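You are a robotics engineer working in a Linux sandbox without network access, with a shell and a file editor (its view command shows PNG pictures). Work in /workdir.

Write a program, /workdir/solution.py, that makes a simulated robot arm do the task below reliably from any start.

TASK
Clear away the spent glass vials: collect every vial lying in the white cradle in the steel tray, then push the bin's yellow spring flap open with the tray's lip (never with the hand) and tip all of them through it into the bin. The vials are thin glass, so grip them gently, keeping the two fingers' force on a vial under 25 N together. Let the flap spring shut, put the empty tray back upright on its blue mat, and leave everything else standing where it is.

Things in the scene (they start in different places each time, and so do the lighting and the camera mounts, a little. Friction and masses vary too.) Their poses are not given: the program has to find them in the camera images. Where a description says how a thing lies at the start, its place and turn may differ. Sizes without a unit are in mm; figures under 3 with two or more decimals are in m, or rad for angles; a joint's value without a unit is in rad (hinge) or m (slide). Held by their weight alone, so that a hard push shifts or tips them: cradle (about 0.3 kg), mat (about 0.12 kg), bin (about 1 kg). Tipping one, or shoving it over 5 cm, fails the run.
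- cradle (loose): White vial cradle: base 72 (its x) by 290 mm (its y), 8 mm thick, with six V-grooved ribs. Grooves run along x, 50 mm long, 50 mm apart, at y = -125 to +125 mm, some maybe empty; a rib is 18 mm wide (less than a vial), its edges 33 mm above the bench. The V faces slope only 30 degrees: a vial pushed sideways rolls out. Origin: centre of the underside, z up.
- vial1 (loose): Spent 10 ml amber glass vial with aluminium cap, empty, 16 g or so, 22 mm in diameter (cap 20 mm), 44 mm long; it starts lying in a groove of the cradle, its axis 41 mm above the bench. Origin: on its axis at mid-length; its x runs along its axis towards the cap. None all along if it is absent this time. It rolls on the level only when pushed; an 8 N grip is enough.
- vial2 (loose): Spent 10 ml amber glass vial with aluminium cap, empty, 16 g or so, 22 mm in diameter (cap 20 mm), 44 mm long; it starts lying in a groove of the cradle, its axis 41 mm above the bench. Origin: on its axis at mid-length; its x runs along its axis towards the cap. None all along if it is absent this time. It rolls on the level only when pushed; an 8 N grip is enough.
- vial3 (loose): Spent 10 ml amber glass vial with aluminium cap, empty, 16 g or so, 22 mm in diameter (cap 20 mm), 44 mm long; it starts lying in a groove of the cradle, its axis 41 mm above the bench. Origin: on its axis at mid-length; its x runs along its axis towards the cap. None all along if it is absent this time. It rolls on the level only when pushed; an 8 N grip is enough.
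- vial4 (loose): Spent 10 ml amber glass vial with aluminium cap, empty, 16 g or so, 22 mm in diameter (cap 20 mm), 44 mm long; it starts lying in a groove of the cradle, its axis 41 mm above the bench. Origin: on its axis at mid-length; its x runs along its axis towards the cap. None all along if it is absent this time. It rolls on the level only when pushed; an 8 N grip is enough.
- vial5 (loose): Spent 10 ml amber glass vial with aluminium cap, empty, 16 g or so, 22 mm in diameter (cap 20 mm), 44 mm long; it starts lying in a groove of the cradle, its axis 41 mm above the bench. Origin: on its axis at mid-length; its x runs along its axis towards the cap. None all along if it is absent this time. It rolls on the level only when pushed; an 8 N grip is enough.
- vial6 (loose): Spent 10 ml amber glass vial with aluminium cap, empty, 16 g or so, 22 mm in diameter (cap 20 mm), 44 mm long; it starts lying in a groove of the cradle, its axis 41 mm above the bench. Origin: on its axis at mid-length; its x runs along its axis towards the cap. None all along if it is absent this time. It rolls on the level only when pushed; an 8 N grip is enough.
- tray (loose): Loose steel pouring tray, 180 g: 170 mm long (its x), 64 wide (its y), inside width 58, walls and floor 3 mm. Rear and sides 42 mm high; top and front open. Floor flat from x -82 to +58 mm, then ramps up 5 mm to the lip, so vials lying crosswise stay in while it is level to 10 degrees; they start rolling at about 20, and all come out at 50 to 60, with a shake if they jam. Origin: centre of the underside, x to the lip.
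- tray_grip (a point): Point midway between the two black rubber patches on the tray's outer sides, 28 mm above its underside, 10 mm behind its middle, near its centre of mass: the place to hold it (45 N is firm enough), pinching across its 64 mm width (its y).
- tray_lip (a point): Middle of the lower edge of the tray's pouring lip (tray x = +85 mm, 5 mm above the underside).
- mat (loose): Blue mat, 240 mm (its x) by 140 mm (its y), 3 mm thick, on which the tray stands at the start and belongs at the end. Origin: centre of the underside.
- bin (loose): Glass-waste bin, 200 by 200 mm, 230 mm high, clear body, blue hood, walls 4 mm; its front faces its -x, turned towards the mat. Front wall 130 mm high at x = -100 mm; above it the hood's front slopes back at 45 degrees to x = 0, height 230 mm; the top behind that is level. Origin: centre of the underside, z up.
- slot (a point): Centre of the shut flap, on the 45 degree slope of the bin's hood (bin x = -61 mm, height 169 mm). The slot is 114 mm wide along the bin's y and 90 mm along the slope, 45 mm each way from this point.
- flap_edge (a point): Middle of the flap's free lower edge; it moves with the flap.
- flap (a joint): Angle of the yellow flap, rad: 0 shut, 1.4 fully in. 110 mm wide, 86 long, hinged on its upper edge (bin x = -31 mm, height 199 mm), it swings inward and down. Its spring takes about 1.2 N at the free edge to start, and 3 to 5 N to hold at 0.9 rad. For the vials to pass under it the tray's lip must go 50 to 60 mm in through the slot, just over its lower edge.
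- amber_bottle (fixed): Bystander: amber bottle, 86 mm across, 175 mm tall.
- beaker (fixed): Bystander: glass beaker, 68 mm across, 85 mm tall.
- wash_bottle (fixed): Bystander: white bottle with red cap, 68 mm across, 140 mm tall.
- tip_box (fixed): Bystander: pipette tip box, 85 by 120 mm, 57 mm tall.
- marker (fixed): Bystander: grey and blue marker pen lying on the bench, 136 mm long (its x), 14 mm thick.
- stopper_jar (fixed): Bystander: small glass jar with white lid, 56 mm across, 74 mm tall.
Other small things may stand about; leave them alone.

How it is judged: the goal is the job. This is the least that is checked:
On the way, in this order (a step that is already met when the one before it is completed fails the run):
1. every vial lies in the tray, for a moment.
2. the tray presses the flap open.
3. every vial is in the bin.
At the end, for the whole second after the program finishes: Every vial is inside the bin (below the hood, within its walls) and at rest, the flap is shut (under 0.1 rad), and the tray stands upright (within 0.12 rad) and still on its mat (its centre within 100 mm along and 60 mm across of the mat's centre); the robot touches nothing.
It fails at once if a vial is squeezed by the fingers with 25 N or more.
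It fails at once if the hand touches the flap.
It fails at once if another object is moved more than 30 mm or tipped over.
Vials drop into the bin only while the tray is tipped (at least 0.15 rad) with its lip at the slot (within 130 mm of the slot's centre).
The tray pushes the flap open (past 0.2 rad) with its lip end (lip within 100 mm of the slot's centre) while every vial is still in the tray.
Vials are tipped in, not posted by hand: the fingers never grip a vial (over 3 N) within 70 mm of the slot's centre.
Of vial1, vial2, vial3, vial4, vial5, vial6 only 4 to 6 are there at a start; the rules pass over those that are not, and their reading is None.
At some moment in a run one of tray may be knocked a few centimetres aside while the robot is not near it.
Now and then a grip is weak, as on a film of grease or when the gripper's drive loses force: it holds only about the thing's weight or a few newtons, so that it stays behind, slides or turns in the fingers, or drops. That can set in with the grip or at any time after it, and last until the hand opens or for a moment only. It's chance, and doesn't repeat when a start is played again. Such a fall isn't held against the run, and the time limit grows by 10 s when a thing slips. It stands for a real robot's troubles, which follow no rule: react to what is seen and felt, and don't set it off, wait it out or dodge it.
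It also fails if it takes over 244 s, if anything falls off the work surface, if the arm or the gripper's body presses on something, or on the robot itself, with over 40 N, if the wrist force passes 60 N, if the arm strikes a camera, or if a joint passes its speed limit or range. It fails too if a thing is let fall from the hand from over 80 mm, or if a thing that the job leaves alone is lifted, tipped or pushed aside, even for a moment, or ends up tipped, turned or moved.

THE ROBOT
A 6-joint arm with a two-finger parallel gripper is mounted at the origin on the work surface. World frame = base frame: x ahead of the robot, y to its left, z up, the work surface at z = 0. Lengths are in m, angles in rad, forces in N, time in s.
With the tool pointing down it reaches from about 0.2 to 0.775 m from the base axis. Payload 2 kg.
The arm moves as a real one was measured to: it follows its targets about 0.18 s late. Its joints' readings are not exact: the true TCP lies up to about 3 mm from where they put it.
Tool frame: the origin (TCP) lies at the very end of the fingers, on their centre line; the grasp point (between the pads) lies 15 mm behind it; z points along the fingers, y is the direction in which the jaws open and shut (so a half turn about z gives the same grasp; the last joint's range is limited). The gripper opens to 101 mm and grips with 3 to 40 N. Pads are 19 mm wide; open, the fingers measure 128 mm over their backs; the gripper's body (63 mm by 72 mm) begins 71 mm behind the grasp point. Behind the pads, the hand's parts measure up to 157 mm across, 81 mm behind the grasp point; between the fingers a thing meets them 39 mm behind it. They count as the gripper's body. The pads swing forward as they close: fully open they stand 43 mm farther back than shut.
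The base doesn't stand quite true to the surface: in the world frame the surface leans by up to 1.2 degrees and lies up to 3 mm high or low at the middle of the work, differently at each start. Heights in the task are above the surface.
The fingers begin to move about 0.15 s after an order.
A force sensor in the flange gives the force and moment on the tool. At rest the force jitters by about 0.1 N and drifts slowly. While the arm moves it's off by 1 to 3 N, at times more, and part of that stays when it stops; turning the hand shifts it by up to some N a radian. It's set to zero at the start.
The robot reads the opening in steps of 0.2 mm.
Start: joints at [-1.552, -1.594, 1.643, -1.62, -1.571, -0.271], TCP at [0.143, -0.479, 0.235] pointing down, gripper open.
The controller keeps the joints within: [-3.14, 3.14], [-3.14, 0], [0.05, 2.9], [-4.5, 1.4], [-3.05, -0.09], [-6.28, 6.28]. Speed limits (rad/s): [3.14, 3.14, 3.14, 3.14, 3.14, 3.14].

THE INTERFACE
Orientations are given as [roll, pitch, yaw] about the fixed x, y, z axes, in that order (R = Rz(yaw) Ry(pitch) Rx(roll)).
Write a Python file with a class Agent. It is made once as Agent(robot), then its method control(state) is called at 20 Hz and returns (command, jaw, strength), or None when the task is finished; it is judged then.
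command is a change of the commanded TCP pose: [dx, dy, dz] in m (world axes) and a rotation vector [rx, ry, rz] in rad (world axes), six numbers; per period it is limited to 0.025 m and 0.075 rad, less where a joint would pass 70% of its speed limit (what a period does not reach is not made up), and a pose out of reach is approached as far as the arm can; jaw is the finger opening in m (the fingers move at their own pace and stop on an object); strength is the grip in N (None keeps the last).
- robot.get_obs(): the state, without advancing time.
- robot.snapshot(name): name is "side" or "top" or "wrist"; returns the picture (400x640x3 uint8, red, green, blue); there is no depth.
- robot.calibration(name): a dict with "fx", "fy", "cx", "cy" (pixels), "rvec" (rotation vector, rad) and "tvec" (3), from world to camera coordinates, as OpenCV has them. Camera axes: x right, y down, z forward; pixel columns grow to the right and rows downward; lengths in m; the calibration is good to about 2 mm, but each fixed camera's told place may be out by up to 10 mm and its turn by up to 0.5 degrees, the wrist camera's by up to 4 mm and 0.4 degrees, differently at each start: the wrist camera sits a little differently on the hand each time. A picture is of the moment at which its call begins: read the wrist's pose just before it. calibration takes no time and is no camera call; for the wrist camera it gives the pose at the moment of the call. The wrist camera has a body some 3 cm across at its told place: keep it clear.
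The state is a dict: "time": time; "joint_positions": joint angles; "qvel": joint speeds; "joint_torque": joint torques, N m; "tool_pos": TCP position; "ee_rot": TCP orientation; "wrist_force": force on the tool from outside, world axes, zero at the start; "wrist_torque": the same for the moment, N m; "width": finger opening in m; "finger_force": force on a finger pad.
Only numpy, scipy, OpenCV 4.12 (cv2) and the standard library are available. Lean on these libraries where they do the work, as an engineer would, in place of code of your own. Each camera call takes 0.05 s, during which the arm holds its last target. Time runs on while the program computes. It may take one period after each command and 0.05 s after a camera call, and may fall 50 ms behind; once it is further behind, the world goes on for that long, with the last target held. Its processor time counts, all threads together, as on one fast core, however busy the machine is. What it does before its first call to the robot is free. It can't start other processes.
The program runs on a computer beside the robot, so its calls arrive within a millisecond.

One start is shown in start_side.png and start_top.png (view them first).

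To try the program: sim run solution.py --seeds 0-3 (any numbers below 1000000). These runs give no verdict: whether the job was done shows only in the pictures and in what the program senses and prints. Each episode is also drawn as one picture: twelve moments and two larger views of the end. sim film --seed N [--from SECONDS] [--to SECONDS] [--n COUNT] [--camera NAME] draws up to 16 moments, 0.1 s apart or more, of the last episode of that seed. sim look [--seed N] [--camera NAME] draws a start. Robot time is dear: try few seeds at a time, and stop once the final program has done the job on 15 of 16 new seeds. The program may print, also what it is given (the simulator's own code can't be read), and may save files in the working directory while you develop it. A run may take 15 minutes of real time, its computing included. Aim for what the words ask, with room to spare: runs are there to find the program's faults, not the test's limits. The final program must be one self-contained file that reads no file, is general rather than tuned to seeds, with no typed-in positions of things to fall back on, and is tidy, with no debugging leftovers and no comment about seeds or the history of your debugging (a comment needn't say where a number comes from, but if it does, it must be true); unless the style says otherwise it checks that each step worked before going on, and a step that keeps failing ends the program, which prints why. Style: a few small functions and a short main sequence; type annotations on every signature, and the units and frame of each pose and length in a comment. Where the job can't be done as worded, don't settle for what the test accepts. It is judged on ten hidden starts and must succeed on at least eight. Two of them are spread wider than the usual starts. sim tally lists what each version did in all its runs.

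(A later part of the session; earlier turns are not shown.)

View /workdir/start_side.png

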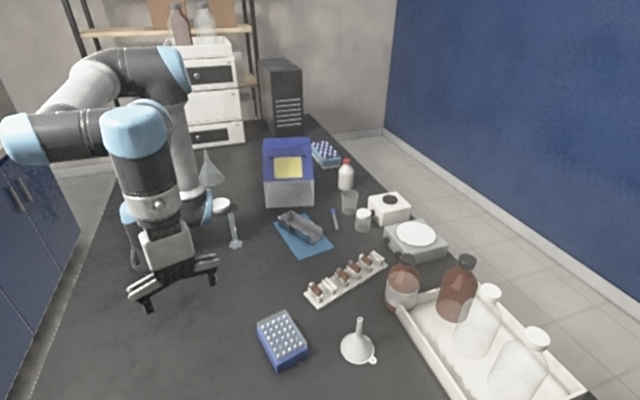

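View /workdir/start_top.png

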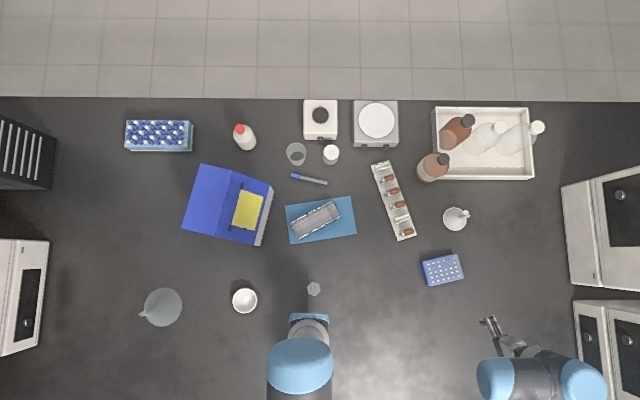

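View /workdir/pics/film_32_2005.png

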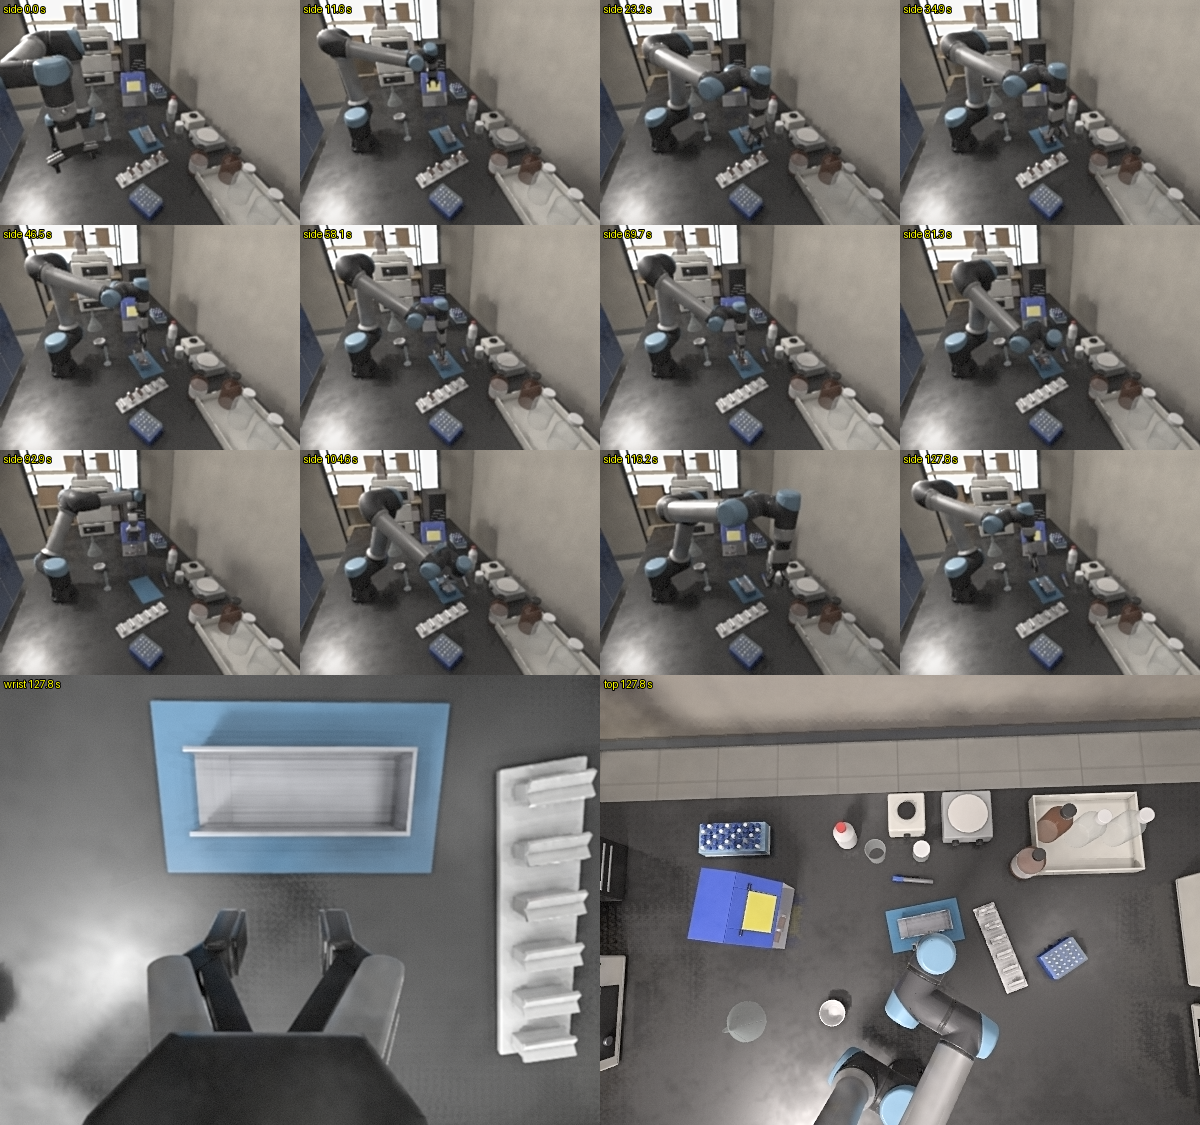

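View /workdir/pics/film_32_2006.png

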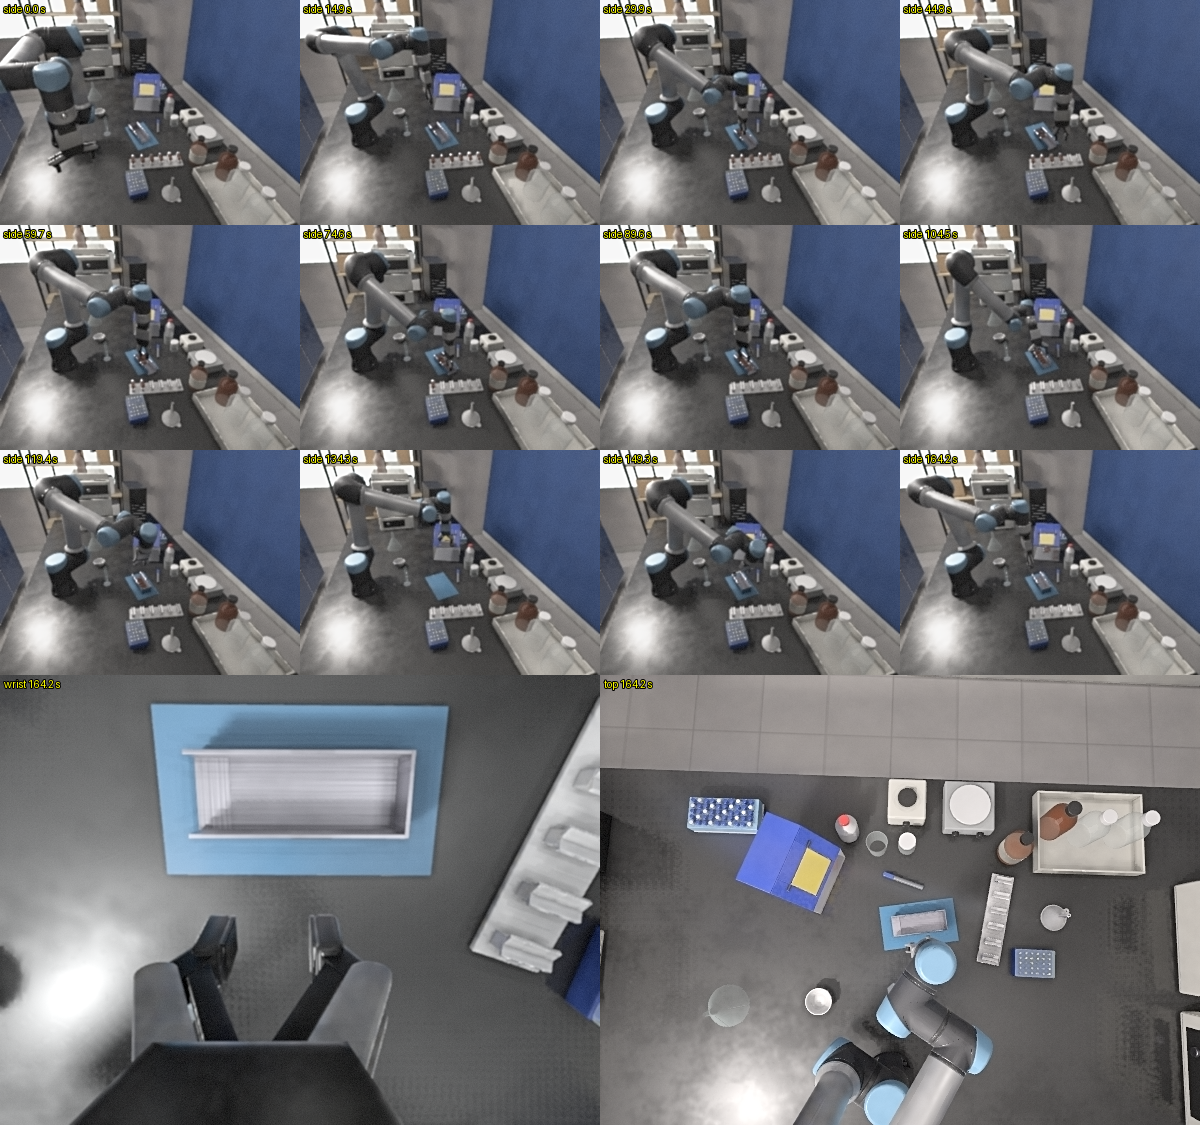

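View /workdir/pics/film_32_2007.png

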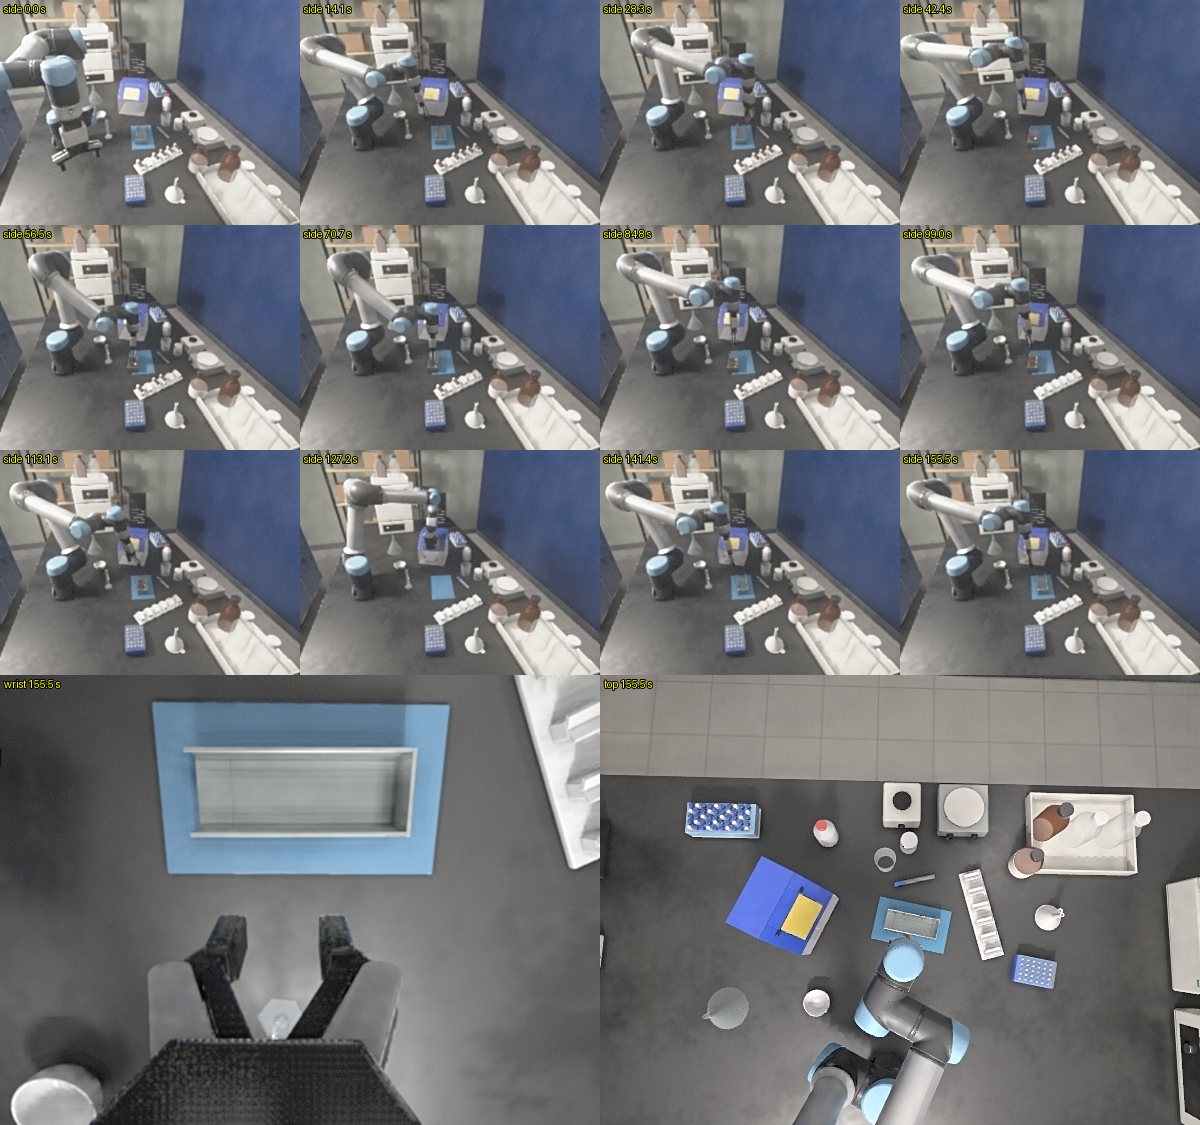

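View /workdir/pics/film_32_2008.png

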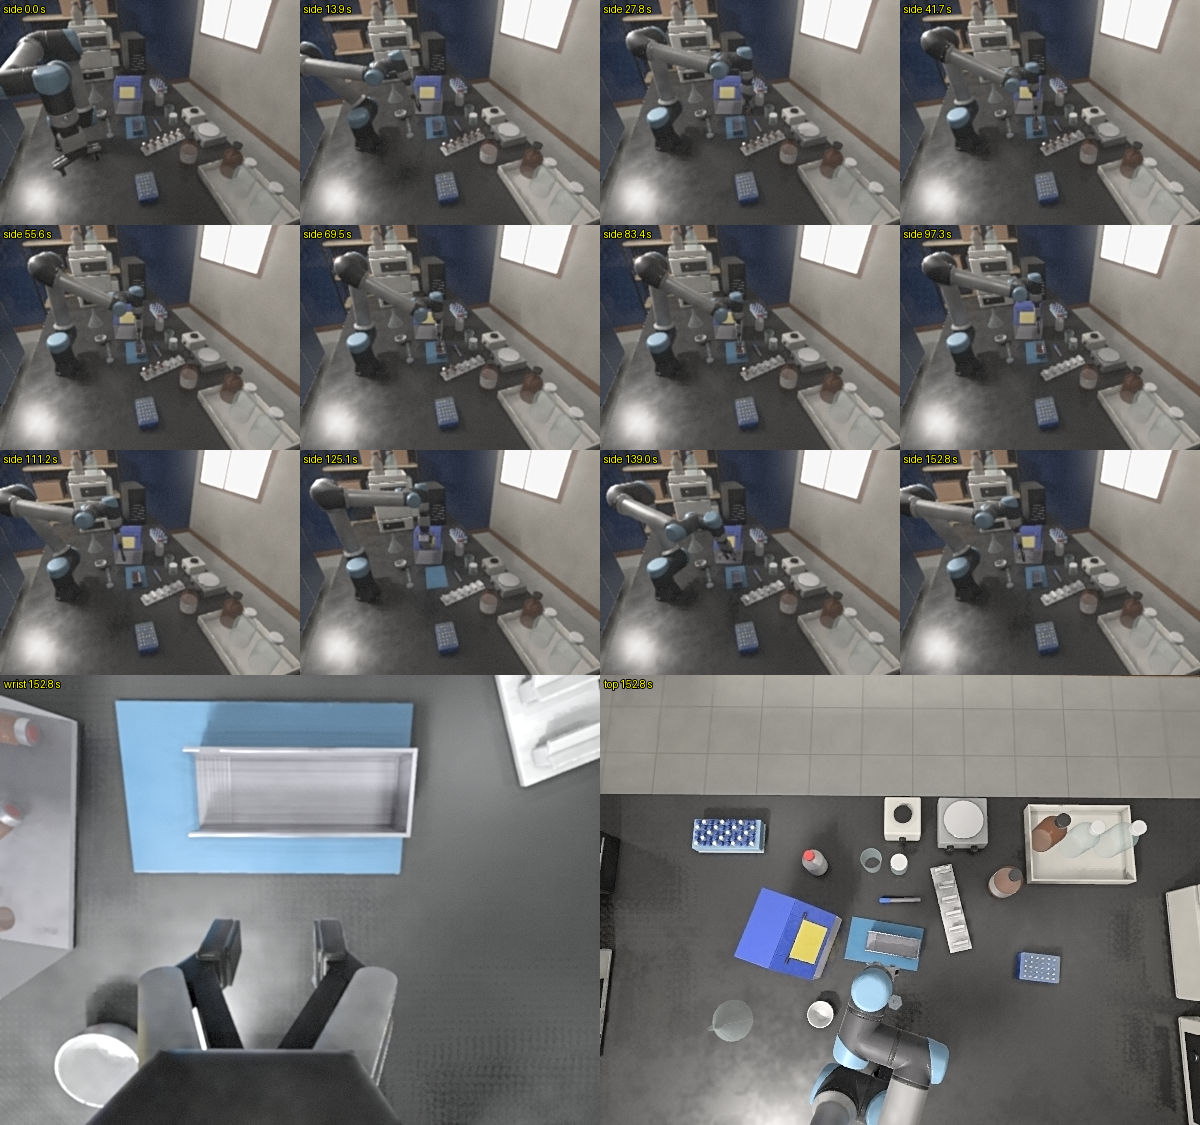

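```bash
cd /workdir && sim film --seed 2007 --from 100 --to 136 --n 16 --camera wrist; sim film --seed 2007 --from 20 --to 60 --n 16 --camera wrist
```

```bash
cd /workdir && sim run solution.py --seeds 2009-2012; sim tally | tail -1
```

```text
picture: /workdir/pics/part_7_2007.png
picture: /workdir/pics/part_8_2007.png
```

```text
seed 2009: ran (127.53 s, 1.88 s of it while the program computed)
  peaks (forces smoothed over 0.04 s; joint_speed as a share of its limit): {'wrist_N': 18.49, 'joint_speed': 0.56}
  printed:
    The tray is empty on its mat, the flap is shut and no vial is left in sight.
seed 2010: ran (161.94 s, 5.59 s of it while the program computed)
  peaks (forces smoothed over 0.04 s; joint_speed as a share of its limit): {'wrist_N': 16.3, 'joint_speed': 0.54}
  printed:
    The tray is empty on its mat, the flap is shut and no vial is left in sight.
seed 2011: ran (139.67 s, 1.92 s of it while the program computed)
  peaks (forces smoothed over 0.04 s; joint_speed as a share of its limit): {'wrist_N': 10.47, 'joint_speed': 0.49}
  printed:
    The tray is empty on its mat, the flap is shut and no vial is left in sight.
seed 2012: ran (157.63 s, 2.48 s of it while the program computed)
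  peaks (forces smoothed over 0.04 s; joint_speed as a share of its limit): {'wrist_N': 11.13, 'joint_speed': 0.51}
  printed:
    The tray is empty on its mat, the flap is shut and no vial is left in sight.
seed 2009 drawn, picture: /workdir/pics/film_36_2009.png
seed 2010 drawn, picture: /workdir/pics/film_36_2010.png
seed 2011 drawn, picture: /workdir/pics/film_36_2011.png
seed 2012 drawn, picture: /workdir/pics/film_36_2012.png
4 run
version 13, solution.py as it stands: 12 runs, on seeds 2001-2012; peak wrist force 24 N, highest fall 92 mm, largest shift of a thing to be left alone 0 mm
```

View /workdir/pics/part_7_2007.png

View /workdir/pics/part_8_2007.png

View /workdir/pics/film_36_2009.png

View /workdir/pics/film_36_2010.png

View /workdir/pics/film_36_2011.png

View /workdir/pics/film_36_2012.png

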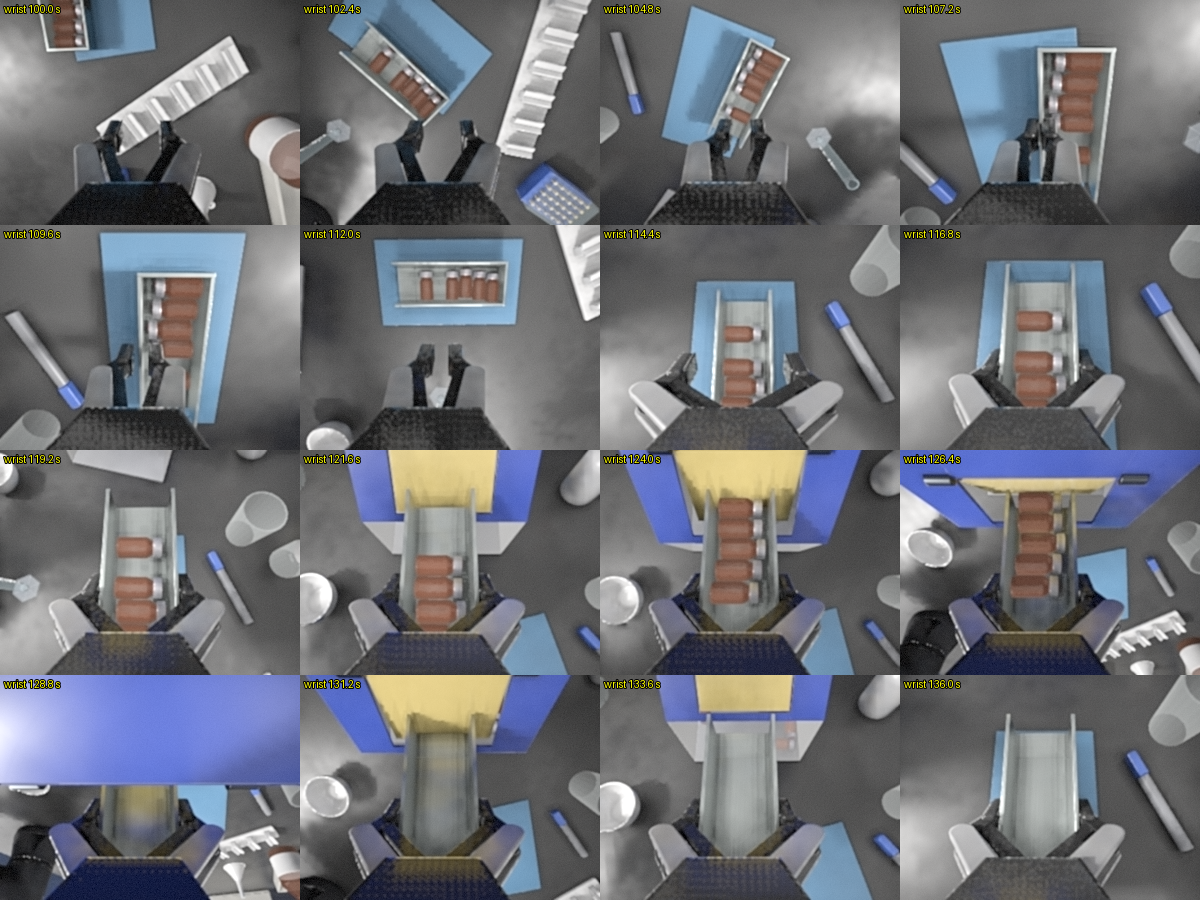

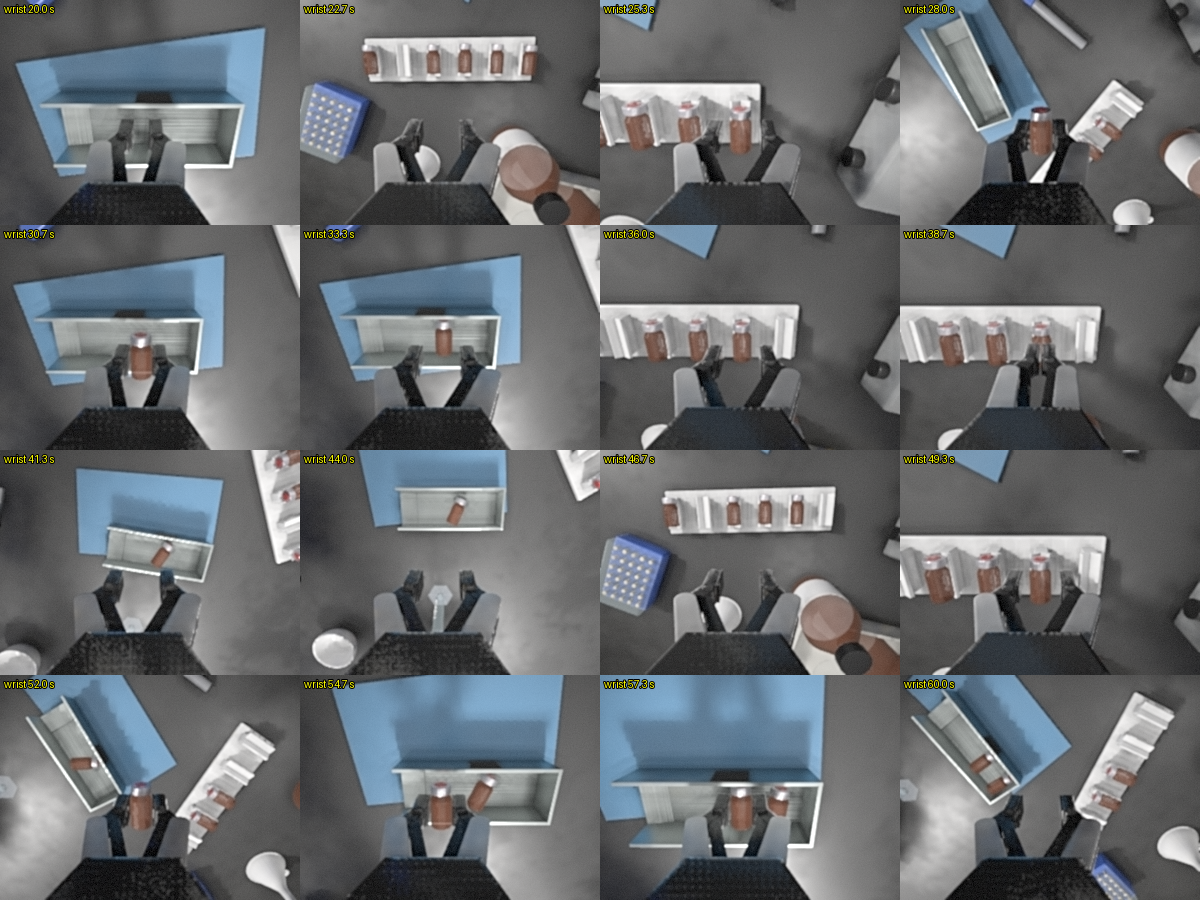

